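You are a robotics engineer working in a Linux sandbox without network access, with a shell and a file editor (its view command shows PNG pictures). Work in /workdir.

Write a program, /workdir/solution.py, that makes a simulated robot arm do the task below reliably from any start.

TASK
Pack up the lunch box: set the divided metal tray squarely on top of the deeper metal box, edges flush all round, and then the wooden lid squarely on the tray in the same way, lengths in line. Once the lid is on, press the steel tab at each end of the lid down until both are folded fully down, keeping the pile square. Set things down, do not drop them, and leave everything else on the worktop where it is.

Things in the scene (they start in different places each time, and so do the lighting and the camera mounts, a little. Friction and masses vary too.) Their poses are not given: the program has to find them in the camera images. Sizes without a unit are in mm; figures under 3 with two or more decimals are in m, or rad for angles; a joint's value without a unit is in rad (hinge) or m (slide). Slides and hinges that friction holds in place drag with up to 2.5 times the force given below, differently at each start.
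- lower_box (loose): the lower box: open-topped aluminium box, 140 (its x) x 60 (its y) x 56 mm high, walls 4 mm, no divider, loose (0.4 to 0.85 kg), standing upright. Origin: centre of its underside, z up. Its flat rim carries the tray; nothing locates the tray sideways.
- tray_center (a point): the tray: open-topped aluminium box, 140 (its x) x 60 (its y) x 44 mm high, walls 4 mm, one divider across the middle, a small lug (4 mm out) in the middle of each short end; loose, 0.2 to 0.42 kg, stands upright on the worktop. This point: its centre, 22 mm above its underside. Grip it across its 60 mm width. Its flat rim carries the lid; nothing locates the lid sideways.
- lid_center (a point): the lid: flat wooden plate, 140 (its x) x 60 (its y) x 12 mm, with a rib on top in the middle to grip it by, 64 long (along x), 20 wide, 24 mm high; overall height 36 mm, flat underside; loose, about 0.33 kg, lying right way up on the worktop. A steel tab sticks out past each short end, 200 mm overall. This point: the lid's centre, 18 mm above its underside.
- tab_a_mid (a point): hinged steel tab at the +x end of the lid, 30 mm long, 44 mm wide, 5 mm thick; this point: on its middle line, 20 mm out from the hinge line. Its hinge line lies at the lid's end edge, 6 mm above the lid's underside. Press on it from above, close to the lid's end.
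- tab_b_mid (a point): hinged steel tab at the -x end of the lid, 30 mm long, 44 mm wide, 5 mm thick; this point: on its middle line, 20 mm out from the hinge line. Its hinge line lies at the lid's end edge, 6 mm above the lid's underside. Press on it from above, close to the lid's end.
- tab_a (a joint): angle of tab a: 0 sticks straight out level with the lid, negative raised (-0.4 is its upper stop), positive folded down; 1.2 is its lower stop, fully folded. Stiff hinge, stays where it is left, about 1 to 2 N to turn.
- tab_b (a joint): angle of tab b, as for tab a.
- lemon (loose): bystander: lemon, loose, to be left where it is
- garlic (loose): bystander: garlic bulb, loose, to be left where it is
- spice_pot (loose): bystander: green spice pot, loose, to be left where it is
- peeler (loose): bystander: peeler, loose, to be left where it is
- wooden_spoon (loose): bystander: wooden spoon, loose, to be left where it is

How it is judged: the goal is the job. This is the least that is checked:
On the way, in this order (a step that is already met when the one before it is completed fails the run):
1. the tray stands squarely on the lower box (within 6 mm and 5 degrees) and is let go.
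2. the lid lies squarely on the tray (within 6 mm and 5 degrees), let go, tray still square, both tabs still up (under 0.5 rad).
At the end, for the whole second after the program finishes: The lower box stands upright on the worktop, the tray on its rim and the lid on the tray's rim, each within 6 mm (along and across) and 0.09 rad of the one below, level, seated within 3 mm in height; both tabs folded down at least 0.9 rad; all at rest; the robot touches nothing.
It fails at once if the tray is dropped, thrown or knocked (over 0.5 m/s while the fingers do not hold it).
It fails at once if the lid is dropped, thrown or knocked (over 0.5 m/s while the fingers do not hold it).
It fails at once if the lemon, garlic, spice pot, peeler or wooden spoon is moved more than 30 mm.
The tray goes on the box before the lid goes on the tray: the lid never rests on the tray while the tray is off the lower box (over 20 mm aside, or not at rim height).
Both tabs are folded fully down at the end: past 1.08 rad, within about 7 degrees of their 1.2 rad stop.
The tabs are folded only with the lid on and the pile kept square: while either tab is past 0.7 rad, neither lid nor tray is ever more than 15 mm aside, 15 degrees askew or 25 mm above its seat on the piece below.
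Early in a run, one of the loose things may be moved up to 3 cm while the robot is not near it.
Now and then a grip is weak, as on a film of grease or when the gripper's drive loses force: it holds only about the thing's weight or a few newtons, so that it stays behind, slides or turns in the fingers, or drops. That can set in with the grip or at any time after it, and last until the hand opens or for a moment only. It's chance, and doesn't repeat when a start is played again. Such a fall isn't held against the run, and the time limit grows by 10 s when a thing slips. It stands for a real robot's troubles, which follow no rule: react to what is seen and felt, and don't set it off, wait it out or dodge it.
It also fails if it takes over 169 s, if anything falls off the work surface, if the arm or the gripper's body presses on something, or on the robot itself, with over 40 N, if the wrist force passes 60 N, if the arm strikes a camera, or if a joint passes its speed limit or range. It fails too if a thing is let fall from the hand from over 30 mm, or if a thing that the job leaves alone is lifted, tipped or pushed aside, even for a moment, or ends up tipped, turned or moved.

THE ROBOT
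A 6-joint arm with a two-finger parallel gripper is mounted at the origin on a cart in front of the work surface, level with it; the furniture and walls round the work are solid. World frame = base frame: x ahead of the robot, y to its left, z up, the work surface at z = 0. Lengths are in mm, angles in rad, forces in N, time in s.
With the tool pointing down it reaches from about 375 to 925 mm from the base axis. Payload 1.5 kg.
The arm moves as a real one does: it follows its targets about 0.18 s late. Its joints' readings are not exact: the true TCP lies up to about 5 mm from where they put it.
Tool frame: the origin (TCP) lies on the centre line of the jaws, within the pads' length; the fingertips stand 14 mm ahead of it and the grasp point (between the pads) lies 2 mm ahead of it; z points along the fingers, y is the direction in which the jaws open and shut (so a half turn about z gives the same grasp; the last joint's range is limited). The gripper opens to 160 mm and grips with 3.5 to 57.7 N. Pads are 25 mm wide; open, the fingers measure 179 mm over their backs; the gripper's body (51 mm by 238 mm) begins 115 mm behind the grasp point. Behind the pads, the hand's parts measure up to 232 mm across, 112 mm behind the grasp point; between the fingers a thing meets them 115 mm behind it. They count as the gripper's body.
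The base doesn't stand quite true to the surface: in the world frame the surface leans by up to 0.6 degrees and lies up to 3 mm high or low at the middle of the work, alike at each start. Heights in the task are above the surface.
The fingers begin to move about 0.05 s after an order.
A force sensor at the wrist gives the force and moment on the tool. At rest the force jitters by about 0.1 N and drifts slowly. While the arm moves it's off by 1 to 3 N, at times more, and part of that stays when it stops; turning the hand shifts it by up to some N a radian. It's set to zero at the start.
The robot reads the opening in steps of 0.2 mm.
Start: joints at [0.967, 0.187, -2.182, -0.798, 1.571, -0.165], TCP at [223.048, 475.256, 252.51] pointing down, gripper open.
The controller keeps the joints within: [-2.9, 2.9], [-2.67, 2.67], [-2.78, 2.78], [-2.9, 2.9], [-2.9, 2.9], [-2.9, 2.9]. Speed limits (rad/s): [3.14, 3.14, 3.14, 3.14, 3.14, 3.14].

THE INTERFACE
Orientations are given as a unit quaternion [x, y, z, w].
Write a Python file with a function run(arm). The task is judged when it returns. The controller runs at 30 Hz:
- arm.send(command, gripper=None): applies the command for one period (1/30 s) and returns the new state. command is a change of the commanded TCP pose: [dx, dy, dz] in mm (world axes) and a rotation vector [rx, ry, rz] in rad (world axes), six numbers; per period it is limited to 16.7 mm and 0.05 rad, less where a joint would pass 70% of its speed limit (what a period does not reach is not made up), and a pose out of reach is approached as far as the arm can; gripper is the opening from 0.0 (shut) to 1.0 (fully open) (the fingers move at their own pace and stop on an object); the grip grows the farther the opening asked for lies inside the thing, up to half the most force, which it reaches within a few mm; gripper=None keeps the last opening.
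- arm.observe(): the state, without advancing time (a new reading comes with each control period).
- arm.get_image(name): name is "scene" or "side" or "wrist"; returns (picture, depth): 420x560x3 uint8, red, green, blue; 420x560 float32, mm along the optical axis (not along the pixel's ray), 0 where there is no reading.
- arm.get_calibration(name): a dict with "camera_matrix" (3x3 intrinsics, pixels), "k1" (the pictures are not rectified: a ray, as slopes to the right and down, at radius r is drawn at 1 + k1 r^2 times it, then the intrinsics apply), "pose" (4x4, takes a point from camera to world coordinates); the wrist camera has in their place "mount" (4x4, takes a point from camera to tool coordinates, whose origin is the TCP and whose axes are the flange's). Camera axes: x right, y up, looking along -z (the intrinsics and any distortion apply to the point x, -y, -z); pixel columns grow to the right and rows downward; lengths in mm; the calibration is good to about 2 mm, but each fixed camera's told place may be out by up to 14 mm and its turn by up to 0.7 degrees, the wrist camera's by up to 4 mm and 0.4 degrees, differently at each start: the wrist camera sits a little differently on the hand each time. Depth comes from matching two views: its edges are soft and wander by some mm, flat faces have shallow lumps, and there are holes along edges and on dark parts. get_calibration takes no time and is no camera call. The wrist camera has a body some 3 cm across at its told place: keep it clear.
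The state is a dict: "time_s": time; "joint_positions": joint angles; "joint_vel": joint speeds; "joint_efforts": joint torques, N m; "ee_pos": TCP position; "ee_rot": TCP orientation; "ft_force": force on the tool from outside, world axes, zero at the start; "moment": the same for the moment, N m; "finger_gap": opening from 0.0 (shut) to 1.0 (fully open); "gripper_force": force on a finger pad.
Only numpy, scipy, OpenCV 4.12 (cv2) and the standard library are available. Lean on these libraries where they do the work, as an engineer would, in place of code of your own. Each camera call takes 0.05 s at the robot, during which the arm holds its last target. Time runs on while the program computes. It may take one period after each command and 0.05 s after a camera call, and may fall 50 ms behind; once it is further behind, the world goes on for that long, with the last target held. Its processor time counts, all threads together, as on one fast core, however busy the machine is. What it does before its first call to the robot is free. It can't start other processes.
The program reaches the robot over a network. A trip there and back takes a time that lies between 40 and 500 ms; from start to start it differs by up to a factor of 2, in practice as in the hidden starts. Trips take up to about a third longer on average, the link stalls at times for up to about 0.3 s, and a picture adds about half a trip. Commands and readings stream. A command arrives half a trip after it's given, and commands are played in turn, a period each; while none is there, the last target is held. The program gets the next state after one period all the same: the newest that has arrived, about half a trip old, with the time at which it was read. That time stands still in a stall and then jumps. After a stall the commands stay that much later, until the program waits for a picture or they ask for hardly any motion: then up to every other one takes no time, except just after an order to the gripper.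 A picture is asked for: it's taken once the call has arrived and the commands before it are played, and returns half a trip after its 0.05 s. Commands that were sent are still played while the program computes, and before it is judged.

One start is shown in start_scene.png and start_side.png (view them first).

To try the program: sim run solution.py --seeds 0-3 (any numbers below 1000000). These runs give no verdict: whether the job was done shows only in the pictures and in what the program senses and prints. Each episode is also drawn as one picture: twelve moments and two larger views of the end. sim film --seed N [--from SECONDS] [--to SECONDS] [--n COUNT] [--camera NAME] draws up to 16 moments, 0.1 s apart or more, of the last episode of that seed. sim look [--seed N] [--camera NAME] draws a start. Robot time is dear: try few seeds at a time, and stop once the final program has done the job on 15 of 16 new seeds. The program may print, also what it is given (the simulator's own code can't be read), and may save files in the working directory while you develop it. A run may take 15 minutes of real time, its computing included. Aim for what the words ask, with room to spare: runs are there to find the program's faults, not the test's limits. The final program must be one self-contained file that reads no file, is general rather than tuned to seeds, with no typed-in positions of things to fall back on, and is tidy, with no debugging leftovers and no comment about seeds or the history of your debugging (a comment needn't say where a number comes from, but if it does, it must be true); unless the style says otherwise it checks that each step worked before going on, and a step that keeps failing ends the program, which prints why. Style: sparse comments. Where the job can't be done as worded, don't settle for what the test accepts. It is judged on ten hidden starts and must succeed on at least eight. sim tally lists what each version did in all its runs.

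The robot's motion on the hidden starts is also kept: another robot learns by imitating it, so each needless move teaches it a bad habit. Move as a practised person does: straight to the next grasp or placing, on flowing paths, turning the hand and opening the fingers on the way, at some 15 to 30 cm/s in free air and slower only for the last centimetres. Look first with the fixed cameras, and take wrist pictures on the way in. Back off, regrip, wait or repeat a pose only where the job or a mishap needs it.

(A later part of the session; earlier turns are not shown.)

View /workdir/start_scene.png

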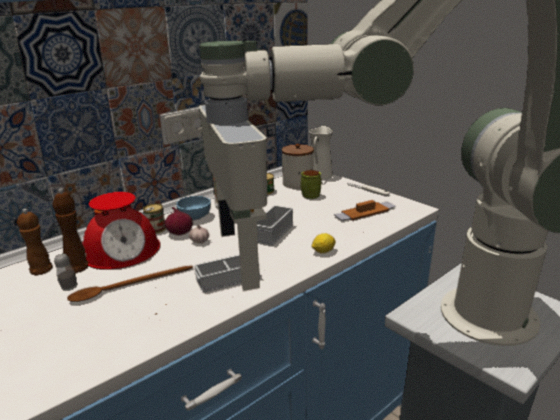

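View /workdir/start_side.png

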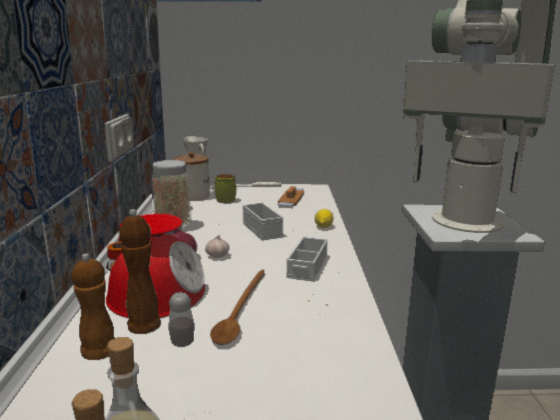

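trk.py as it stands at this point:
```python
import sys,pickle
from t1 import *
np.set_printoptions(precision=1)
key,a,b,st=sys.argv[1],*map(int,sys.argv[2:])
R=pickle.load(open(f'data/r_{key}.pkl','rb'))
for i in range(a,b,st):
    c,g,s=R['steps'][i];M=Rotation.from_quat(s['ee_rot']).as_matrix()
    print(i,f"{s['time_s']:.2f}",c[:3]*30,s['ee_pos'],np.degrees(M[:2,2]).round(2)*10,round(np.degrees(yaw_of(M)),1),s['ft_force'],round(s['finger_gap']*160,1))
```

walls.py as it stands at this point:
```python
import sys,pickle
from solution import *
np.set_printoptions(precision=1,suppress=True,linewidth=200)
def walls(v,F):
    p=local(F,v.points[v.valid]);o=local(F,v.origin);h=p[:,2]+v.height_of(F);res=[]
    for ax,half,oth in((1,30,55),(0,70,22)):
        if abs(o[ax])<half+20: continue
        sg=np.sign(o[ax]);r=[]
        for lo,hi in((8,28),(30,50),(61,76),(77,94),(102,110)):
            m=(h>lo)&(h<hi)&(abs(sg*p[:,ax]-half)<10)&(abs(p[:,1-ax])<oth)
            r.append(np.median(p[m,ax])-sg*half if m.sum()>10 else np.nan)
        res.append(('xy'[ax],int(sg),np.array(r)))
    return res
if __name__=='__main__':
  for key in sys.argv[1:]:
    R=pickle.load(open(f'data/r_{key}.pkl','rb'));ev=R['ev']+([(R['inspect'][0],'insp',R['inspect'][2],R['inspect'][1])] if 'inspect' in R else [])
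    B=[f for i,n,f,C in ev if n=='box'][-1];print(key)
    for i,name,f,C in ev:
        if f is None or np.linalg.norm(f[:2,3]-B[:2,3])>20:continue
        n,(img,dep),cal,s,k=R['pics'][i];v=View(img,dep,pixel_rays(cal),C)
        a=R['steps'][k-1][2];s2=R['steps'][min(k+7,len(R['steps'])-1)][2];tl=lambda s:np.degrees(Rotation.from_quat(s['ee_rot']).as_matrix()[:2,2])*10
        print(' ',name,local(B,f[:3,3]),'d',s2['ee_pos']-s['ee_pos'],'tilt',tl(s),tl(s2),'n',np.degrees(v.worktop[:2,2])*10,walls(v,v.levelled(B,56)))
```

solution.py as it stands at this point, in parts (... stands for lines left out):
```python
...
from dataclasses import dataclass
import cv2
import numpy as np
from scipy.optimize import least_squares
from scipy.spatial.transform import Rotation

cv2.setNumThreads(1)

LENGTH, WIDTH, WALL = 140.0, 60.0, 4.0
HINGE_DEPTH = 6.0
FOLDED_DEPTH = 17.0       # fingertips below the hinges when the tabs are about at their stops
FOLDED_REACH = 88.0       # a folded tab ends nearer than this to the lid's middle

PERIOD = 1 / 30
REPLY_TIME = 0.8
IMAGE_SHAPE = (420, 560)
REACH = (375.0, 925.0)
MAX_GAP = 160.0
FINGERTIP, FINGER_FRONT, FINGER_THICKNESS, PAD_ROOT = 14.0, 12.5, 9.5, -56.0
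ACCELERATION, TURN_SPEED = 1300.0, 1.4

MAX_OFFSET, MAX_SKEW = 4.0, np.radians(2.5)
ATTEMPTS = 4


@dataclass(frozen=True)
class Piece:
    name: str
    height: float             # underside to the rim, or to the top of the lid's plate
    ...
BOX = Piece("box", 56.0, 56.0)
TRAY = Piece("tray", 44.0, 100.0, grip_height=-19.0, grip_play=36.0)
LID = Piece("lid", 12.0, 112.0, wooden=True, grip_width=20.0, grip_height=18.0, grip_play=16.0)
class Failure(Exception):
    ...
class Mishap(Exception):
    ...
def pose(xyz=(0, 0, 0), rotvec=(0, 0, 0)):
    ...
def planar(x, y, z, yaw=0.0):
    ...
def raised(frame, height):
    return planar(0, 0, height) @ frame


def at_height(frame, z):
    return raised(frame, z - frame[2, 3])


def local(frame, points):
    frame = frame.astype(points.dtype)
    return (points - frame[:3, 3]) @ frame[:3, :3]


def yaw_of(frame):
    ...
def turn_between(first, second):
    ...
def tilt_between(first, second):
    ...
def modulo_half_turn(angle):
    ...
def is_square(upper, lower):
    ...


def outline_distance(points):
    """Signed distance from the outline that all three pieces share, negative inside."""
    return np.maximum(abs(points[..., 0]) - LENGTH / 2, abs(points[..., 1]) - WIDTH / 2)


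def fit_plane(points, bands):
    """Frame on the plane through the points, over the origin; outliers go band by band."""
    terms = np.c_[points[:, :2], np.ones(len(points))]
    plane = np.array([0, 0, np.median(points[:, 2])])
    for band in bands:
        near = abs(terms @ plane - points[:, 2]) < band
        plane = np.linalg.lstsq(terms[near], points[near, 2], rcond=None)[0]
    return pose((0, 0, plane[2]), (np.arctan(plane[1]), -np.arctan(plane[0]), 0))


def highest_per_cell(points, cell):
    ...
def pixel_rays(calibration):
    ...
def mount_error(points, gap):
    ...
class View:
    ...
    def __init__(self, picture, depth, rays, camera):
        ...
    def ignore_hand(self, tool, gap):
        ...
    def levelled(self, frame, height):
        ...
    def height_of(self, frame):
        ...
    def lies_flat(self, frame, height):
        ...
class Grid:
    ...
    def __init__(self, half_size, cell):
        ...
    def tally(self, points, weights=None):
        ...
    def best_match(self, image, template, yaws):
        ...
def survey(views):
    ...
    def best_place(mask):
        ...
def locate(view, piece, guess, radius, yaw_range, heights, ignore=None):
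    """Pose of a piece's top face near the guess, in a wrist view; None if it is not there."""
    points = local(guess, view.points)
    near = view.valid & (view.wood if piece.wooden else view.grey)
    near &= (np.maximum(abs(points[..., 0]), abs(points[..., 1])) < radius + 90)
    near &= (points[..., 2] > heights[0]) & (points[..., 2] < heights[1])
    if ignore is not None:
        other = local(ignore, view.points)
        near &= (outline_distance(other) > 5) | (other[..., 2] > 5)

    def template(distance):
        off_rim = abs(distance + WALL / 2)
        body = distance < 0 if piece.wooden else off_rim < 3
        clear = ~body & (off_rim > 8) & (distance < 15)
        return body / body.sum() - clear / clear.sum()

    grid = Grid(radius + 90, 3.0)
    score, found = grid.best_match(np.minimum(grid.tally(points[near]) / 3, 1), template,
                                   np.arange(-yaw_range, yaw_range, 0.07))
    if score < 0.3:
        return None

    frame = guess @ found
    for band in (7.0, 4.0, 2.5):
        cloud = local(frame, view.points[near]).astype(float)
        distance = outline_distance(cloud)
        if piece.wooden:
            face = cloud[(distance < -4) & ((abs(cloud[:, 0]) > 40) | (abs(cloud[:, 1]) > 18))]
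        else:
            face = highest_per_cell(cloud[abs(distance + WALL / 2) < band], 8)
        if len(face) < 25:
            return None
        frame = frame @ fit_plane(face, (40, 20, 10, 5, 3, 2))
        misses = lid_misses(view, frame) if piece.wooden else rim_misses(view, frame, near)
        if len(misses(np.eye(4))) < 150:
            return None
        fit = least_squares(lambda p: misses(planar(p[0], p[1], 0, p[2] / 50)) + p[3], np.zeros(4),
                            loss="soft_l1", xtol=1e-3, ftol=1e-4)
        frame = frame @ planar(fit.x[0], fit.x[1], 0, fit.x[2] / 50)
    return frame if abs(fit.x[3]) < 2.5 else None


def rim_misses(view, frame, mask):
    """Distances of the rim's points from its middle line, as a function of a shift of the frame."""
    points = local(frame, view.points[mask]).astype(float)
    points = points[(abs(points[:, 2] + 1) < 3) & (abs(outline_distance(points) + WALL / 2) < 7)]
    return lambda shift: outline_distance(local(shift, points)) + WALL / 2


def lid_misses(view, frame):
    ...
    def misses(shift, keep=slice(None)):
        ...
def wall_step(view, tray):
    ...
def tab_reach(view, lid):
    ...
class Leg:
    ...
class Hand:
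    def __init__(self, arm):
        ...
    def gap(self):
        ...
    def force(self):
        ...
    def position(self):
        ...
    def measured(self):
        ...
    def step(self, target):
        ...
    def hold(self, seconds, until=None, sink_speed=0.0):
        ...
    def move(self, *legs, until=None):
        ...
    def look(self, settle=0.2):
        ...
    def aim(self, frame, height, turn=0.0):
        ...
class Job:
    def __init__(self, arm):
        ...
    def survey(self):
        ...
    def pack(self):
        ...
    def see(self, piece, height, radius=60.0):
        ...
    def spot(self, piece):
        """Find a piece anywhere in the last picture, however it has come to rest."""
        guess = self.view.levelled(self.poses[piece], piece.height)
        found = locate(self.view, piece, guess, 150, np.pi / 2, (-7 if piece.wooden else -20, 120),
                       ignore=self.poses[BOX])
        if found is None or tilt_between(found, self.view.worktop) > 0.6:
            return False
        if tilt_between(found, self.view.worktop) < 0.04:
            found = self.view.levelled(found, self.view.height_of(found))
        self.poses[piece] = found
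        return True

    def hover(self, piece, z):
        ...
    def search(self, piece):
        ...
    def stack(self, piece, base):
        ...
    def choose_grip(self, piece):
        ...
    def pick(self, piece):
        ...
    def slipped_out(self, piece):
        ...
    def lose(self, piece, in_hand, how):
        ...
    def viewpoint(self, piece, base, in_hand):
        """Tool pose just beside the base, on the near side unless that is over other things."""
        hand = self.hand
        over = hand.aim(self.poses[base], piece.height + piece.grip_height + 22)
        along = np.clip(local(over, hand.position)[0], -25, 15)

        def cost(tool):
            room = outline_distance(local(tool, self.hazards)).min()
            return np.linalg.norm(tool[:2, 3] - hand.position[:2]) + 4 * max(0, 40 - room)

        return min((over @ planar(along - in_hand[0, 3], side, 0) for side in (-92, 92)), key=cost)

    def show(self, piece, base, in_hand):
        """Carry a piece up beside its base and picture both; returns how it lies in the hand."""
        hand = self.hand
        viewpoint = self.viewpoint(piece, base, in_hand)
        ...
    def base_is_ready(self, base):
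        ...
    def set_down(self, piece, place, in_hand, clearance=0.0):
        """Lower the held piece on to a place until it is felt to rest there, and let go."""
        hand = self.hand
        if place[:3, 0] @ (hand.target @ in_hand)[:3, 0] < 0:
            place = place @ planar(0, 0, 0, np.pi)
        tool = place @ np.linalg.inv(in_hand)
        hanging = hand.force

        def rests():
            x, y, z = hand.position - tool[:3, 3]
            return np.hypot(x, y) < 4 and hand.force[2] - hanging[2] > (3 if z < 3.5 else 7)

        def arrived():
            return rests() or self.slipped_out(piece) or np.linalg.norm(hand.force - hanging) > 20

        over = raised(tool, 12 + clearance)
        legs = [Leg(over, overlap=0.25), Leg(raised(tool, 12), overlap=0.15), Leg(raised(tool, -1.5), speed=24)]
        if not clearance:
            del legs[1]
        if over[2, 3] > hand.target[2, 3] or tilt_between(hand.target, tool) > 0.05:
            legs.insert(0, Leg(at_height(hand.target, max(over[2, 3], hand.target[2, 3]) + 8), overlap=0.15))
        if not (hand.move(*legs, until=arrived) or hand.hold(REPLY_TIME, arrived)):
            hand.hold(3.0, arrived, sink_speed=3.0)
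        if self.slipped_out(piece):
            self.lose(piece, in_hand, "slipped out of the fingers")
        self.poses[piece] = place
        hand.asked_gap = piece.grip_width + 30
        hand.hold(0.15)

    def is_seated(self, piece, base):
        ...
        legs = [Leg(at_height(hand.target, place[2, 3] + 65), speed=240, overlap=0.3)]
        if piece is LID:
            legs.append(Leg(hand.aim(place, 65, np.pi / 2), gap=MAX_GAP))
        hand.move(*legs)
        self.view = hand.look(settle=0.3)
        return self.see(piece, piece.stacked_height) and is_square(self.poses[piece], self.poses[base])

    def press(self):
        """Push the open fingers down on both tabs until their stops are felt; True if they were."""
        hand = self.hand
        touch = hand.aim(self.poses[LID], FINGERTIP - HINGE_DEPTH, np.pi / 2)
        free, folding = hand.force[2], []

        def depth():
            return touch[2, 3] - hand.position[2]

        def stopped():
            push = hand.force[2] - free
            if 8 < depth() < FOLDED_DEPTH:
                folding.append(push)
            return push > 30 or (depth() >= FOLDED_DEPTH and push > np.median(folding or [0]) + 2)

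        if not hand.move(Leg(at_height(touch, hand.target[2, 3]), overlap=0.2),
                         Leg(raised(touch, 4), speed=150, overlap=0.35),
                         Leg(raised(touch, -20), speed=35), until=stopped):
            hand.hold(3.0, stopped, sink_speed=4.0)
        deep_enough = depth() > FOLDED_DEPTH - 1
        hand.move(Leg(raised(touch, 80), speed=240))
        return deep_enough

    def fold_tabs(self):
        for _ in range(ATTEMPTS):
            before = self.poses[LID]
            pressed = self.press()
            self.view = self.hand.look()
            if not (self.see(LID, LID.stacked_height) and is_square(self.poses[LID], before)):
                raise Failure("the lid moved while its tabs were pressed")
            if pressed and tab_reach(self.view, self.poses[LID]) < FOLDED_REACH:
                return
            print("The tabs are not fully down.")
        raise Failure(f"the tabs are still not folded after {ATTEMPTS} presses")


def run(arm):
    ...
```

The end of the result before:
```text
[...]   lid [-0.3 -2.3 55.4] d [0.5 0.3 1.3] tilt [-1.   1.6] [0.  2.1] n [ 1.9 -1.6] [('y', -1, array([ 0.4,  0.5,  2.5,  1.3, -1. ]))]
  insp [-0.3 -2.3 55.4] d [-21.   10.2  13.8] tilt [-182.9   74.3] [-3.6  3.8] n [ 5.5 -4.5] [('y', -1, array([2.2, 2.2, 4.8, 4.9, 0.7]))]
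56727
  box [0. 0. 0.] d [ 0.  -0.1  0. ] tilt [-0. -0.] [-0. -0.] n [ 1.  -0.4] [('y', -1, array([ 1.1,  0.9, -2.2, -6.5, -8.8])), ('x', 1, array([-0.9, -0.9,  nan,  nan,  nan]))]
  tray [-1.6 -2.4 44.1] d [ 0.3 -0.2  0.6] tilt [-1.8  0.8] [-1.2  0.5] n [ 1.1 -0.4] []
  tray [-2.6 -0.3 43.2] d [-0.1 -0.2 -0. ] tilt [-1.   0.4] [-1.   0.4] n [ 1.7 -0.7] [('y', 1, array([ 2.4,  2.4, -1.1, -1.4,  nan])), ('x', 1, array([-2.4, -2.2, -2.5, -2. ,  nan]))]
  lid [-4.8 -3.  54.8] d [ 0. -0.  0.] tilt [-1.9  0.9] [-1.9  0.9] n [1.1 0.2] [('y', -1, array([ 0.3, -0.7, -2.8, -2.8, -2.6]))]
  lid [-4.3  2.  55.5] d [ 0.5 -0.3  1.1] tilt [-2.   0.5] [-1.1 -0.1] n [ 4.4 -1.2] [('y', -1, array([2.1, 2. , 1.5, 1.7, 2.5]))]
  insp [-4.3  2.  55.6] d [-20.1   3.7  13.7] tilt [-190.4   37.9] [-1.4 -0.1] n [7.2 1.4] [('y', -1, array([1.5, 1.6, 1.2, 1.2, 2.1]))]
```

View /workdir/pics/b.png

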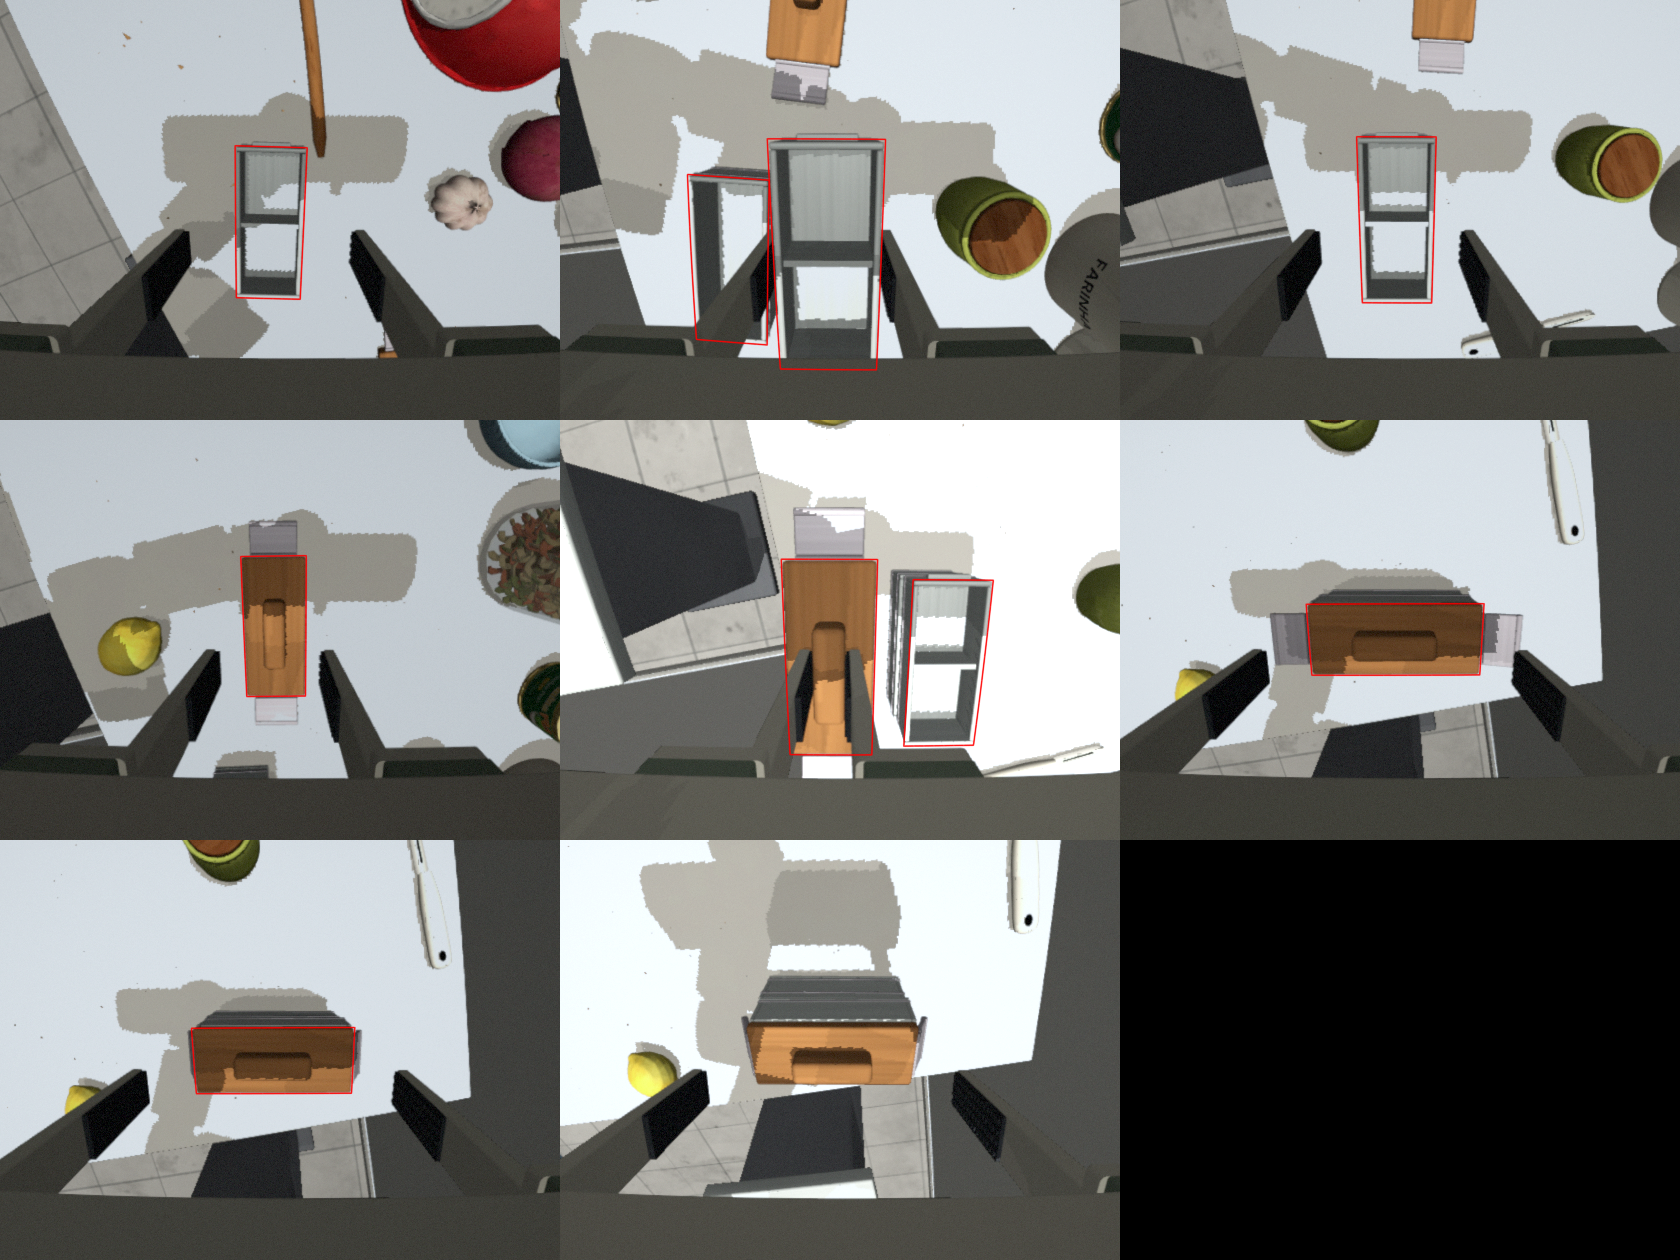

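```bash
cd /workdir; python3 trk.py 54236 290 352 3; echo; python3 trk.py 54236 700 819 3; python3 trk.py 56727 700 762 3
```

```text
290 13.07 [  0.    0.  -20.2] [678.5  53.3 102.4] [ 0.3 -0.1] 97.2 [ 1.5 -1.  -1.9] 59.8
293 13.18 [  0.    0.  -23.6] [664.3  54.  102.3] [ 0.8 -0.2] 96.7 [ 1.8  0.1 -3. ] 59.8
296 13.28 [  0.    0.  -23.6] [639.5  54.7 101.2] [-0.6 -0.3] 95.9 [-1.7 -2.  -1.8] 59.8
299 13.37 [  0.    0.  -20.3] [620.9  55.  100.4] [-1.7 -0.3] 95.2 [-0.4 -1.2 -0. ] 59.8
302 13.45 [  0.    0.  -14.4] [605.4  55.1 100.2] [-1.8 -0.4] 94.6 [-0.9 -0.2 -1.9] 59.8
305 13.52 [ 0.   0.  -7.5] [596.5  55.2  99.6] [-2.4 -0.4] 94.3 [-2.  -0.7 -3.7] 59.8
308 13.59 [ 0.   0.  -1.8] [591.6  55.2  99.2] [-2.  -0.4] 94.1 [-1.4 -0.3 -4. ] 59.8
311 13.81 [0. 0. 0.] [590.1  54.1  96.9] [ 0.5 -0.7] 93.8 [-0.8 -0.7 -1.7] 59.8
314 13.88 [0. 0. 0.] [589.2  54.   94.7] [-0.5 -0.6] 93.8 [-0.9 -0.9 -2.5] 59.8
317 13.97 [0. 0. 0.] [588.5  53.9  91.8] [-1.3 -0.6] 93.8 [-0.9  0.4 -2.6] 59.8
320 14.01 [0. 0. 0.] [588.4  53.9  91. ] [-1.4 -0.6] 93.8 [-0.8  0.  -2.1] 59.8
323 14.11 [0. 0. 0.] [588.3  53.8  88.9] [-1.6 -0.5] 93.8 [-0.9  0.4 -2.5] 59.8
326 14.25 [0. 0. 0.] [589.2  54.   88. ] [ 0.2 -0.2] 93.8 [-2.5 -0.3  6.1] 59.8
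329 14.41 [0.  0.  3.3] [589.8  54.   88. ] [ 1.4 -0.1] 93.8 [-2.1 -0.1  7.4] 59.8
332 14.51 [ 0.   0.  87.1] [589.9  54.   88. ] [ 1.6 -0.1] 93.8 [-2.5  0.   8. ] 59.8
335 14.62 [  0.    0.  194.6] [589.9  54.   88.1] [ 1.7 -0.1] 93.8 [-2.1 -0.   7.6] 59.8
338 14.72 [  0.    0.  239.6] [589.9  54.   88.1] [ 1.7 -0.1] 93.8 [-2.5  0.   7.8] 59.8
341 14.82 [  0.    0.  193.4] [588.8  53.6  86.8] [-0.4 -0.9] 93.8 [-1.  -0.3 -0.9] 68.1
344 14.91 [ 0.   0.  85.5] [588.6  53.8  86.5] [-0.5 -0.7] 93.8 [-0.3  0.2 -0.1] 84.2
347 14.93 [0.  0.  2.9] [588.5  53.7  86.5] [-0.6 -0.8] 93.8 [-0.5 -0.2  0.1] 86.5
350 14.93 [0. 0. 0.] [588.5  53.7  86.5] [-0.6 -0.8] 93.8 [-0.5 -0.2  0.1] 86.5

700 30.21 [   0.     0.  -135.5] [591.1  54.7 178.9] [-1.8 -0.4] 3.7 [ 0.2 -0.6 -0.2] 160.0
703 30.31 [  0.    0.  -84.8] [591.1  54.7 178.9] [-1.9 -0.4] 3.7 [ 0.2 -0.6 -0.2] 160.0
706 30.39 [  0.    0.  -31.3] [591.2  54.7 179. ] [-1.5 -0.4] 3.7 [-0.  -0.7 -0.4] 160.0
709 30.48 [  0.    0.  -25.4] [592.4  54.3 179.2] [0. 0.] 3.6 [ 0.  -1.2 -0.4] 160.0
712 30.63 [  0.    0.  -31.4] [595.3  53.8 173.4] [3.1 1.2] 3.6 [ 1.1 -1.8  1.9] 160.0
715 30.69 [  0.    0.  -34.6] [595.3  53.8 167. ] [2.7 1.5] 3.5 [ 1.1 -0.5  1.7] 160.0
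718 30.78 [  0.    0.  -34.5] [594.1  53.8 153.7] [0.1 1.8] 3.5 [ 0.7 -0.6  1. ] 160.0
721 30.89 [  0.    0.  -31.2] [593.4  53.8 138.6] [-1.6  2. ] 3.5 [ 1.5 -1.2 -0.7] 160.0
724 31.02 [  0.   0. -25.] [592.8  53.8 126.9] [-2.8  2.1] 3.5 [ 0.2  0.3 -0.6] 160.0
727 31.12 [  0.    0.  -17.1] [594.   53.6 124. ] [-0.1  1.7] 3.5 [-2.  -1.1  5. ] 160.0
730 31.20 [ 0.   0.  -8.9] [595.   53.5 122.7] [2.  1.4] 3.5 [-1.9 -0.6  5.9] 160.0
733 31.30 [ 0.   0.  -2.4] [595.2  53.4 119.9] [2.5 1.2] 3.5 [-1.6 -1.2  6.4] 160.0
736 31.35 [ 0.  0. -0.] [595.2  53.4 118.3] [2.6 1.3] 3.5 [-1.8 -1.4  5.8] 160.0
739 31.45 [ 0.  0. -4.] [595.6  53.7 115.3] [3.2 1.8] 3.5 [-2.  -0.8  8.4] 160.0
742 31.58 [ 0.  0. -4.] [596.2  53.7 111.3] [4.1 1.9] 3.5 [-1.  -0.9  8.5] 160.0
745 31.68 [ 0.  0. -4.] [596.4  53.7 108.8] [4.3 1.9] 3.5 [ 0.2 -0.2  7.2] 160.0
748 31.82 [ 0.  0. -4.] [596.4  53.7 105.7] [4.1 1.9] 3.5 [ 0.4 -0.8  5.3] 160.0
751 31.91 [ 0.  0. -4.] [596.3  53.7 104.7] [3.9 2. ] 3.5 [ 0.8 -0.3  4.8] 160.0
754 31.97 [ 0.  0. -4.] [596.2  53.7 104.3] [3.9 1.9] 3.5 [ 0.6 -0.7  5.3] 160.0
757 32.12 [ 0.  0. -4.] [596.2  53.7 103.7] [3.9 1.9] 3.5 [ 0.5 -0.9  5.4] 160.0
760 32.23 [ 0.  0. -4.] [596.2  53.7 103.4] [3.9 1.9] 3.5 [ 0.4 -0.6  5.1] 160.0
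763 32.33 [ 0.  0. -4.] [596.2  53.7 103. ] [3.8 2. ] 3.5 [ 0.2 -0.7  5.1] 160.0
766 32.42 [ 0.  0. -4.] [596.2  53.8 102.7] [3.8 2. ] 3.5 [ 0.1 -0.9  5.5] 160.0
769 32.52 [ 0.  0. -4.] [596.2  53.8 102.3] [3.8 2.1] 3.5 [-0.1 -0.7  5.4] 160.0
772 32.58 [ 0.  0. -4.] [596.2  53.9 102.1] [3.8 2.2] 3.5 [ 0.2 -0.9  5.6] 160.0
775 32.71 [ 0.  0. -4.] [596.2  53.9 101.5] [3.9 2.4] 3.5 [ 0.3 -0.4  5.9] 160.0
778 32.81 [ 0.  0. -4.] [596.2  53.9 101.1] [3.9 2.4] 3.5 [-0.3 -0.4  6.1] 160.0
781 32.90 [ 0.  0. -4.] [596.2  53.9 100.8] [3.9 2.4] 3.5 [ 0.1 -0.8  6.1] 160.0
784 33.02 [ 0.  0. -4.] [596.3  53.9 100.4] [4.  2.4] 3.5 [-0.7 -0.5  6.8] 160.0
787 33.12 [0.  0.  1.9] [596.3  54.  100.1] [4.1 2.4] 3.6 [-0.9 -0.2  7.7] 160.0
790 33.23 [ 0.   0.  55.8] [596.4  54.   99.8] [4.3 2.5] 3.6 [-1.3 -0.1  8.4] 160.0
793 33.33 [  0.    0.  142.1] [596.5  54.1  99.5] [4.5 2.6] 3.6 [-2.  -0.4  9.6] 160.0
796 33.42 [  0.    0.  212.9] [596.6  54.1  99.3] [4.7 2.7] 3.6 [-2.7 -0.6 10.5] 160.0
799 33.49 [  0.    0.  239.7] [596.7  54.2  99.1] [4.8 2.7] 3.6 [-3.3 -0.5 11.4] 160.0
802 33.62 [  0.    0.  212.9] [596.9  54.2  98.9] [5.4 2.8] 3.6 [-3.4 -0.3 12.8] 160.0
805 33.73 [  0.    0.  142.1] [597.1  54.2  98.8] [5.8 2.8] 3.6 [-3.4 -0.2 13.4] 160.0
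808 33.83 [ 0.   0.  55.8] [596.7  54.1  99.1] [4.5 2.8] 3.5 [3.4 0.7 2.9] 160.0
811 33.88 [0.  0.  1.9] [593.9  53.9  99.3] [-0.3  2.5] 3.5 [ 0.6 -0.5 -2.5] 160.0
814 33.93 [0. 0. 0.] [591.6  54.1 101.5] [-4.2  2.9] 3.5 [-1.2  0.  -3.7] 160.0
817 34.03 [0. 0. 0.] [591.7  54.  114.6] [-3.4  2.7] 3.5 [ 0.6 -2.2  0. ] 160.0
700 30.72 [ 0.  0. -4.] [ 497.  -170.7  103.9] [ 3.1 -0.5] -11.5 [2.2 0.6 6.3] 160.0
703 30.88 [ 0.  0. -4.] [ 497.  -170.4  102.7] [3.4 0. ] -11.5 [1.1 0.9 7.4] 160.0
706 30.98 [ 0.  0. -4.] [ 497.1 -170.3  102.4] [3.6 0.1] -11.5 [0.9 1.1 7.6] 160.0
709 31.07 [ 0.  0. -4.] [ 497.2 -170.3  102.1] [3.7 0.3] -11.5 [0.9 1.2 7.8] 160.0
712 31.18 [ 0.  0. -4.] [ 497.2 -170.2  101.9] [3.8 0.4] -11.5 [0.7 1.4 8.3] 160.0
715 31.27 [ 0.  0. -4.] [ 497.3 -170.1  101.6] [4.  0.6] -11.5 [0.5 1.3 8.5] 160.0
718 31.37 [ 0.  0. -4.] [ 497.4 -170.   101.3] [4.1 0.7] -11.5 [0.9 1.3 8.8] 160.0
721 31.47 [ 0.  0. -4.] [ 497.5 -170.   100.9] [4.3 0.8] -11.5 [0.6 1.6 8.7] 160.0
724 31.54 [ 0.  0. -4.] [ 497.5 -170.   100.7] [4.4 0.9] -11.5 [0.5 1.5 9.4] 160.0
727 31.64 [ 0.  0. -4.] [ 497.6 -170.   100.3] [4.6 0.9] -11.5 [0.8 1.5 9.2] 160.0
730 31.73 [ 0.  0. -4.] [ 497.7 -170.   100. ] [4.8 0.9] -11.5 [0.7 1.8 9.8] 160.0
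733 31.81 [ 0.   0.  31.6] [ 497.8 -170.    99.8] [4.9 0.9] -11.5 [ 0.3  1.8 10. ] 160.0
736 31.84 [  0.    0.  113.9] [ 497.9 -170.    99.7] [5.  0.8] -11.5 [ 0.6  1.7 10.4] 160.0
739 31.94 [  0.    0.  194.1] [ 498.  -170.1   99.4] [5.2 0.7] -11.5 [ 0.5  1.8 10.9] 160.0
742 32.17 [  0.   0. 237.] [ 498.3 -170.2   98.8] [5.7 0.4] -11.5 [ 0.2  1.8 12. ] 160.0
745 32.27 [  0.    0.  226.7] [ 498.4 -170.3   98.5] [6.  0.3] -11.5 [ 0.1  2.2 12.8] 160.0
748 32.34 [  0.    0.  166.9] [ 498.5 -170.4   98.4] [6.1 0.2] -11.5 [ 0.1  2.  13.7] 160.0
751 32.44 [ 0.   0.  80.7] [ 498.6 -170.4   98.1] [6.4 0.1] -11.5 [ 0.   2.3 13.7] 160.0
754 32.54 [ 0.   0.  10.8] [ 498.7 -170.4   98. ] [6.4 0.1] -11.5 [ 0.4  1.8 12.9] 160.0
757 32.64 [0. 0. 0.] [ 496.4 -170.4   98.4] [2.1 0.4] -11.5 [ 3.3 -1.5  0.6] 160.0
760 32.76 [0. 0. 0.] [ 492.2 -168.9  106.1] [-5.   2.6] -11.5 [ 2.5 -0.8 -3.6] 160.0
```

```bash
cd /workdir; cat > t3.py <<'E'
import solution as S
from walls import *
def variant(lo,hi,proj):
    def rim_misses(view, frame, mask):
        p = local(frame, view.points[mask]).astype(float)
        p = p[(p[:,2]>lo)&(p[:,2]<hi) & (abs(outline_distance(p) + WALL / 2) < 7)]
        if proj:
            o=local(frame,view.origin);p=o+(p-o)*((o[2]+.5)/(o[2]-p[:,2:]))
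        return lambda shift: outline_distance(local(shift, p)) + WALL / 2
    return rim_misses
D=[]
for key in '56803 54236 54940 56727 56075 54287'.split():
    R=pickle.load(open(f'data/r_{key}.pkl','rb'))
    for i,name,f,C in R['ev']:
        if name=='lid':continue
        n,(img,dep),cal,s,k=R['pics'][i];v=View(img,dep,pixel_rays(cal),C);v.ignore_hand(pose(s['ee_pos'],Rotation.from_quat(s['ee_rot']).as_rotvec()),s['finger_gap']*160)
        if abs(local(f,v.origin)[1])>70:D.append((v,f,name))
for a in ((-4,2,0),(-4,2,1),(-2.5,2,0),(-2.5,2,1),(-6,2,1),(-1.8,2,1)):
    S.rim_misses=variant(*a);o=[]
    for v,f,name in D:
        q=locate(v,BOX,f,10,.1,(-15,18));q=v.levelled(q,v.height_of(q));w=walls(v,q)[0]
        o.append(-w[1]*np.mean(w[2][:2] if name=='box' else w[2][2:4]))
    print(a,np.array(o),np.mean(o).round(2),np.std(o).round(2))
E
python3 t3.py
```

```text
(-4, 2, 0) [1.  1.2 0.8 0.8 0.8 1.  1.  0.9 0.7 0.9 0.9 1. ] 0.91 0.15
(-4, 2, 1) [1.6 1.8 1.4 1.2 1.3 1.5 1.4 1.3 1.1 1.5 1.3 1.5] 1.4 0.18
(-2.5, 2, 0) [0.9 1.1 0.7 0.7 0.7 0.9 0.9 0.8 0.6 0.8 0.7 1. ] 0.81 0.16
(-2.5, 2, 1) [1.3 1.5 1.1 1.  1.  1.3 1.2 1.1 0.9 1.1 1.1 1.2] 1.14 0.17
(-6, 2, 1) [2.  2.1 1.7 1.6 1.6 1.8 1.6 1.6 1.4 1.8 1.7 1.7] 1.71 0.19
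(-1.8, 2, 1) [1.2 1.4 0.9 0.9 0.9 1.1 1.1 1.  0.7 1.  0.9 1.2] 1.03 0.17
```

```bash
cd /workdir; python3 - <<'E'
s=open('solution.py').read()
def rep(a,b):
    global s
    assert s.count(a)==1,a
    s=s.replace(a,b)
rep('''    return lambda shift: outline_distance(local(shift, points)) + WALL / 2
''','''    origin = local(frame, view.origin)
    # Soft depth edges draw a rim towards the side on which its wall is seen.
    points[:, :2] += RIM_PULL * np.tanh((points[:, :2] - origin[:2]) / origin[2] / 0.3)
    return lambda shift: outline_distance(local(shift, points)) + WALL / 2
''')
rep('''    return frame if abs(fit.x[3]) < 2.5 else None''','''    if abs(fit.x[3]) > 2.5:
        return None
    return frame if piece.wooden else frame @ planar(0, 0, -RIM_RISE)''')
rep('''FOLDED_DEPTH = 17.0       # fingertips below the hinges when the tabs are about at their stops
FOLDED_REACH = 88.0       # a folded tab ends nearer than this to the lid's middle
''','''TAB_THICKNESS = 5.0
PRESS_DEPTH = 15.5        # of the fingertips below the hinges
PRESS_GAP = 149.0         # asked of the fingers to bring the tabs against their stops
FOLDED_ANGLE = 1.12
FOLDED_REACH = 85.0       # a folded tab is seen to end nearer than this to the lid's middle
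''')
rep("12.5, 9.5, -56.0","12.5, 9.5, -55.0")
rep("ACCELERATION, TURN_SPEED = 1300.0, 1.4\n","""ACCELERATION, TURN_SPEED = 1300.0, 1.4
LANDING_GIVE, PRESSING_GIVE = 0.8, 2.7  # the arm yields outwards as it pushes down
RIM_PULL, RIM_RISE = 1.0, 0.5           # biases of a thin rim in wrist depth
""")
rep('''def local(frame, points):''','''def drawn_in(frame, distance):
    """The frame shifted towards the robot's base."""
    return planar(*(-distance * frame[:2, 3] / np.linalg.norm(frame[:2, 3])), 0) @ frame


def local(frame, points):''')
rep("[0], -25, 15)","[0], -25, 0)")
rep("for side in (-92, 92)","for side in (-95, 95)")
rep("(3 if z < 3.5 else 7)","(2.5 if z < 3 else 7)")
rep('''        legs = [Leg(over, overlap=0.25), Leg(raised(tool, 12), overlap=0.15), Leg(raised(tool, -1.5), speed=24)]
''','''        legs = [Leg(over, overlap=0.25), Leg(raised(tool, 12), overlap=0.15),
                Leg(drawn_in(raised(tool, -1), LANDING_GIVE), speed=24)]
''')
a=s.index('    def press(self):');b=s.index('    def fold_tabs')
s=s[:a]+'''    def press(self):
        """Fold both tabs under the open fingertips; returns the angle they were felt to reach."""
        hand = self.hand
        touch = hand.aim(self.poses[LID], FINGERTIP - HINGE_DEPTH, np.pi / 2)
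        free, angle = hand.force[2], 0.0
        blocked = hand.move(Leg(at_height(touch, hand.target[2, 3]), overlap=0.2),
                            Leg(raised(touch, 2), speed=150, overlap=0.3),
                            Leg(drawn_in(raised(touch, -PRESS_DEPTH), PRESSING_GIVE), speed=35),
                            until=lambda: hand.force[2] - free > 30)
        if not blocked:
            hand.hold(0.3)
            # Closing a little seats the tabs without loading the pile; opening frees them again.
            hand.asked_gap = PRESS_GAP
            if hand.hold(1.2, lambda: hand.state["gripper_force"] > 15):
                hand.hold(0.1)
                angle = tab_angle((hand.gap - LENGTH) / 2, touch[2, 3] - hand.position[2])
            hand.asked_gap = MAX_GAP
        hand.move(Leg(raised(touch, 70), speed=160))
        return angle

'''+s[b:]
rep("pressed = self.press()","angle = self.press()")
rep("if pressed and tab_reach(self.view, self.poses[LID]) < FOLDED_REACH:","if tab_reach(self.view, self.poses[LID]) < FOLDED_REACH and angle > FOLDED_ANGLE:")
rep("self.view = self.hand.look()\n            if not (self.see(LID","self.view = self.hand.look(settle=0.3)\n            if not (self.see(LID")
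rep('''def fit_plane(''','''def tab_angle(out, down):
    """Angle of a tab whose upper face passes through a point out from and below its hinge."""
    return np.arctan2(down, out) + np.arcsin(min(1.0, TAB_THICKNESS / 2 / np.hypot(out, down)))


def fit_plane(''')
rep('''        found = locate(self.view, piece, guess, 150, np.pi / 2, (-7 if piece.wooden else -20, 120),
                       ignore=self.poses[BOX])
''','''        search = (self.view, piece, guess, 150, np.pi / 2, (-7 if piece.wooden else -20, 120))
        found = locate(*search, ignore=self.poses[BOX])
        if found is not None and piece is TRAY and self.view.lies_flat(found, BOX.height):
            self.poses[BOX] = found
            found = locate(*search, ignore=found)
''')
open('solution.py','w').write(s)
E
cat solution.py devtail.py > dev.py; sim run dev.py --seeds 5-8 | tee log.txt; python3 walls.py $(grep key log.txt | awk '{print $2}')
```

```text
seed 5: ran (36.93 s, 0.68 s of it while the program computed)
  peaks (forces smoothed over 0.04 s; joint_speed as a share of its limit): {'wrist_N': 8.03, 'joint_speed': 0.59}
  printed:
      4.8 #70 mount [2.9 1.1 1.7]
      4.9 #70 tray [520.3 315.9  46.2] yaw 65.8 tilt 0.3 h 43.9
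     11.2 #228 tray [ 387.9 -136.9  121.7] yaw 82.1 tilt 0.3 h 122.0
     11.2 #228 box [ 489.5 -166.7   55.5] yaw 78.3 tilt 0.4 h 56.3
     13.4 #292 landed inhand [  0.9  -0.3 -18.8] err [ 0.4 -0.2  0.7] cmd -1.0 F [-1.2  0.6  8.6] steps 64
     15.2 #321 tray [ 489.9 -167.9   99.3] yaw 78.4 tilt 0.3 h 99.9
     15.2 #321 sq True [-1.1 -0.4] 0.1
     17.9 #370 lid [584.3  51.6  12.6] yaw 75.5 tilt 0.1 h 11.9
     23.2 #506 lid [ 396.7 -149.   133. ] yaw 78.1 tilt 0.1 h 133.6
     23.4 #506 tray [ 489.  -169.    99.1] yaw 78.5 tilt 0.3 h 100.0
     23.4 #506 sq True [-1.3  0.7] 0.14
     23.4 #506 wall 0.2
     25.4 #569 landed inhand [-0.9 -0.3 18.7] err [ 0.1 -0.4  0.1] cmd -1.0 F [-1.   0.5  5.7] steps 63
     29.0 #647 lid [ 490.2 -171.2  111.4] yaw 78.7 tilt 0.0 h 111.8
     29.0 #647 sq True [-1.8 -1.6] 0.18
     32.5 #750 press 1.31 depth 16.08 F [-1.9  2.5  8.5] steps 103
     33.7 #759 lid [ 489.8 -170.   112.2] yaw 78.9 tilt 0.3 h 112.2
     33.7 #759 sq True [1.  0.7] 0.26
     33.7 #759 tab 80.77
    The lunch box is packed.
     33.7 #759 end
    key 56727
seed 6: ran (37.49 s, 0.58 s of it while the program computed)
  peaks (forces smoothed over 0.04 s; joint_speed as a share of its limit): {'wrist_N': 9.39, 'joint_speed': 0.59}
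  printed:
      4.9 #69 mount [-0.3  1.2 -2.5]
      5.0 #69 tray [503.7 287.9  45.7] yaw 80.8 tilt 0.2 h 44.0
     10.9 #226 tray [ 429.8 -178.5  121.8] yaw 82.4 tilt 0.6 h 122.6
     11.0 #226 box [ 508.7 -205.2   54.9] yaw 82.9 tilt 0.1 h 56.3
     13.1 #288 landed inhand [  1.1  -0.3 -18.9] err [ 0.6 -0.5  1. ] cmd -1.0 F [-1.2  0.5 10.5] steps 62
     15.0 #317 tray [ 509.9 -206.8   99.8] yaw 83.0 tilt 0.4 h 100.2
     15.0 #317 sq True [-1.5 -1.1] 0.15
     18.2 #382 lid [648.6  65.6  12.5] yaw 107.6 tilt 0.1 h 12.0
     23.9 #528 lid [ 415.6 -194.7  132.9] yaw 82.8 tilt 0.1 h 134.2
     23.9 #528 tray [ 508.7 -206.9   98.3] yaw 83.0 tilt 0.1 h 100.2
     23.9 #528 sq True [-0.2  1.2] -0.05
     23.9 #528 wall 0.85
     25.9 #588 landed inhand [-16.   -0.4  19.1] err [-0.4 -0.3  0.8] cmd -1.0 F [-1.   0.3  4.1] steps 60
     29.6 #666 lid [ 510.3 -208.8  110.7] yaw 83.0 tilt 0.0 h 112.1
     29.6 #666 sq True [-1.8 -1.7] 0.05
     33.1 #770 press 1.28 depth 16.11 F [ 0.1 -0.2  7. ] steps 104
     34.3 #779 lid [ 509.5 -207.9  111.5] yaw 83.1 tilt 0.2 h 112.3
     34.3 #779 sq True [0.8 0.9] 0.09
     34.3 #779 tab 81.01
    The lunch box is packed.
     34.3 #779 end
    key 54253
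seed 7: ran (53.53 s, 0.78 s of it while the program computed)
  peaks (forces smoothed over 0.04 s; joint_speed as a share of its limit): {'wrist_N': 7.95, 'joint_speed': 0.59}
  printed:
      6.3 #103 mount [-0.3 -1.  -1. ]
      6.4 #103 tray [601.   78.9  44.8] yaw 106.4 tilt 0.1 h 43.9
    The tray slipped out of the fingers.
     12.3 #250 tray [598.7  79.5  44.4] yaw 106.4 tilt 0.4 h 43.2
    The tray slipped out of the fingers.
     18.6 #406 tray [600.   80.8  44.7] yaw 106.6 tilt 0.3 h 43.4
     24.4 #556 tray [ 415.  -147.8  122.1] yaw 75.4 tilt 0.9 h 122.4
     24.5 #556 box [ 515.9 -184.7   55.6] yaw 75.6 tilt 0.2 h 56.0
     26.7 #620 landed inhand [  0.6  -0.1 -19.2] err [-0.2 -0.5  0.2] cmd -1.0 F [-0.5  0.2  6.6] steps 64
     28.6 #649 tray [ 516.4 -186.5  100.5] yaw 75.6 tilt 0.5 h 99.9
     28.6 #649 sq True [-1.8 -0.8] 0.01
     32.8 #747 lid [531.9 329.6  14.7] yaw 78.3 tilt 0.0 h 11.9
     39.5 #922 lid [ 424.1 -162.3  133.2] yaw 75.3 tilt 0.3 h 133.7
     39.6 #922 tray [ 514.9 -186.6   99.3] yaw 75.7 tilt 0.3 h 100.0
     39.6 #922 sq True [-0.5  1.4] 0.03
     39.6 #922 wall 0.22
     41.8 #988 landed inhand [ 0.1 -0.3 19.3] err [-0.  -0.1 -0. ] cmd -1.0 F [-0.7 -0.   4.3] steps 66
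     45.5 #1066 lid [ 515.8 -188.1  111.3] yaw 76.1 tilt 0.1 h 111.7
     45.5 #1066 sq True [-1.3 -1.3] 0.41
     49.1 #1171 press 1.3 depth 16.42 F [-0.7  1.3  9.8] steps 105
     50.2 #1180 lid [ 514.9 -187.4  112.1] yaw 76.4 tilt 0.2 h 112.0
     50.2 #1180 sq True [0.4 1.1] 0.29
     50.2 #1180 tab 79.98
    The lunch box is packed.
     50.2 #1180 end
    key 54271
seed 8: ran (42.17 s, 0.73 s of it while the program computed)
  peaks (forces smoothed over 0.04 s; joint_speed as a share of its limit): {'wrist_N': 7.02, 'joint_speed': 0.59}
  printed:
      6.7 #132 mount [-0.9 -1.3 -1.1]
      6.7 #132 tray [ 492.  -179.3   42.8] yaw 82.9 tilt 0.1 h 44.1
     12.5 #286 tray [414.3 276.  121.6] yaw 104.7 tilt 0.4 h 119.9
     12.6 #286 box [491.2 326.2  58.4] yaw 104.0 tilt 0.2 h 56.2
     14.6 #347 landed inhand [  1.1  -0.2 -18.7] err [0.1 0.1 0.1] cmd -1.0 F [-1.1 -0.1  5.7] steps 61
     16.1 #376 tray [492.  326.3 102. ] yaw 104.4 tilt 0.4 h 99.9
     16.1 #376 sq True [-0.1 -1. ] 0.32
     19.0 #439 lid [641.7  50.2  12. ] yaw 76.7 tilt 0.0 h 11.9
    The lid slipped out of the fingers.
     23.5 #548 lid [642.4  49.2  12.9] yaw 76.3 tilt 0.1 h 11.9
     29.4 #707 lid [406.6 279.3 134.2] yaw 104.1 tilt 0.1 h 132.8
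     29.4 #707 tray [491.6 325.4 102.2] yaw 104.1 tilt 0.1 h 100.2
     29.4 #707 sq True [-0.8  0.5] -0.22
     29.4 #707 wall 0.78
     31.6 #771 landed inhand [ 1.8 -0.  20.2] err [-0.4  0.3 -0.1] cmd -1.0 F [-0.9 -0.5  4.7] steps 64
     34.9 #848 lid [492.5 324.5 113.7] yaw 104.2 tilt 0.1 h 111.9
     34.9 #848 sq True [-1.  -0.7] 0.06
     38.2 #947 press 1.29 depth 16.12 F [-1.2 -0.4  7.4] steps 99
     39.2 #956 lid [492.3 324.  114.8] yaw 104.3 tilt 0.3 h 112.3
     39.2 #956 sq True [-0.5  0.4] 0.1
     39.2 #956 tab 78.75
    The lunch box is packed.
     39.2 #956 end
    key 56921
seed 5 drawn, picture: /workdir/pics/film_18_5.png
seed 6 drawn, picture: /workdir/pics/film_18_6.png
seed 7 drawn, picture: /workdir/pics/film_18_7.png
seed 8 drawn, picture: /workdir/pics/film_18_8.png
4 run
56727
  box [0. 0. 0.] d [-0. -0. -0.] tilt [ 0.  -0.1] [-0.  -0.1] n [ 2.8 -0.2] [('y', 1, array([-0.1,  0.1,  nan,  nan,  nan]))]
  tray [-1.2 -0.2 43.7] d [ 0.4 -0.2  0.7] tilt [-3.9  0.7] [-3.1  0.4] n [ 2.3 -1.3] []
  tray [-2.6  0.4 43.6] d [-0.1 -0.2 -0. ] tilt [-2.3  1.3] [-2.3  1.3] n [ 1.9 -0.6] [('y', 1, array([ 0.1, -0.1,  0.1, -0.2,  nan]))]
  lid [-4.5 -1.1 55.9] d [ 0. -0.  0.] tilt [-2.1  0.7] [-2.   0.7] n [0.9 0.3] [('y', -1, array([-2.1, -2.1, -1.9, -1.6, -0.8]))]
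  lid [-3.4 -0.4 56.7] d [ 0.2 -0.   0.3] tilt [-1.2 -0.2] [-0.8 -0.3] n [0.7 0.3] [('y', -1, array([-2.7, -2.6, -2.1, -2. , -0.4]))]
  insp [-3.4 -0.4 56.5] d [-22.8   3.4   4.1] tilt [-182.4   35.4] [-1.2 -0.1] n [8.  1.4] [('y', -1, array([0.1, 0. , 0.4, 0.7, 2.3]))]
54253
  box [0. 0. 0.] d [-0.  -0.1  0. ] tilt [-0.  0.] [-0. -0.] n [3.7 0.9] [('y', 1, array([0.2, 0.2, nan, 5.1, nan])), ('x', 1, array([-0.1, -0.1,  nan,  nan,  nan]))]
  tray [-1.4 -1.1 44.9] d [ 0.2 -0.1  0.4] tilt [-4.2 -0.7] [-3.8 -0.9] n [2.7 0.6] []
  tray [-1.6  0.1 43.4] d [-0.2 -0.2 -0. ] tilt [-2.7 -0.6] [-2.8 -0.7] n [3.6 0.6] [('y', 1, array([ 0.8,  0.8,  0.4, -0.1,  nan])), ('x', 1, array([-0.4, -0.6, -2.1, -0.8,  nan]))]
  lid [-3.3 -1.7 55.8] d [ 0. -0.  0.] tilt [-3.7 -0.5] [-3.7 -0.5] n [ 2.5 -1.5] [('y', -1, array([-1.1, -1.2, -1.5, -1.3, -1.1]))]
  lid [-2.6 -0.7 56.6] d [ 0.1 -0.   0.2] tilt [-2.7  1.6] [-2.5  1.5] n [ 1.9 -1.3] [('y', -1, array([-1.4, -1.6, -1.2, -1. , -0.6]))]
  insp [-2.6 -0.7 56.3] d [-23.    2.1   3.3] tilt [-187.6   24. ] [-2.9  1.7] n [ 5.6 -0.1] [('y', -1, array([-0.3, -0.4,  0.3,  0.3,  0.5]))]
54271
  box [0. 0. 0.] d [-0.1 -0.2 -0. ] tilt [0.2 0. ] [0.1 0. ] n [2.  2.2] [('y', 1, array([0.1, 0.1, nan, nan, nan]))]
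  tray [-1.6 -0.8 44.9] d [ 0.2 -0.1  0.4] tilt [-2.7 -2.1] [-2.3 -2.3] n [0.5 2.3] []
  tray [-2.1  0.6 43.7] d [-0.  -0.1 -0. ] tilt [-0.5 -2.2] [-0.5 -2.2] n [1.9 2. ] [('y', 1, array([0.2, 0.1, 0.8, 0.3, nan]))]
  lid [-3.3 -0.6 55.7] d [ 0.1 -0.   0.2] tilt [-2.1 -1.9] [-1.9 -2. ] n [3.6 0.1] [('y', -1, array([-0.9, -1.2, -0.2,  0. ,  0.5]))]
  lid [-2.9  0.4 56.6] d [ 0.3 -0.   0.5] tilt [-4.   0.1] [-3.5 -0.2] n [3.  0.4] [('y', -1, array([-1.3, -1.3, -0. ,  0.1,  1.3]))]
  insp [-2.9  0.4 56.6] d [-22.5   5.    3.8] tilt [-182.1   43.2] [-4.3  0.2] n [7.4 0.3] [('y', -1, array([-0.2, -0.3,  0.9,  1. ,  2.5]))]
56921
  box [0. 0. 0.] d [-0.1  0.2  0. ] tilt [-0.1 -0.1] [-0. -0.] n [-2.5 -1.4] [('y', 1, array([-0.1, -0.1,  nan,  nan,  nan]))]
  tray [ 0.1 -1.  43.5] d [0.6 0.2 1.2] tilt [1.2 1. ] [2.3 1.3] n [-2.4 -1.4] []
  tray [-0.6 -0.5 43.8] d [-0.2  0.3  0. ] tilt [3.3 1.6] [3.2 1.6] n [-2.6 -1.7] [('y', 1, array([ 0.3,  0.4, -0.2, -0.5,  nan]))]
  lid [-1.6 -1.2 55.3] d [ 0. -0.  0.] tilt [2.4 1.8] [2.5 1.7] n [-1.1  0.4] [('y', -1, array([-0.4, -0.6, -1.2, -1.2, -0.5]))]
  lid [-2.1 -0.8 56.4] d [0.1 0.2 0.4] tilt [ 0.9 -0.7] [ 1.2 -0.5] n [-1.7  0.1] [('y', -1, array([-0.7, -0.8, -1.3, -1.2, -0.2]))]
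  insp [-2.1 -0.8 56.1] d [-22.1  -5.9   6.1] tilt [-177.2  -45.9] [-0.6 -1. ] n [5.1 3.4] [('y', -1, array([1. , 1. , 0.9, 1. , 1.7]))]
```

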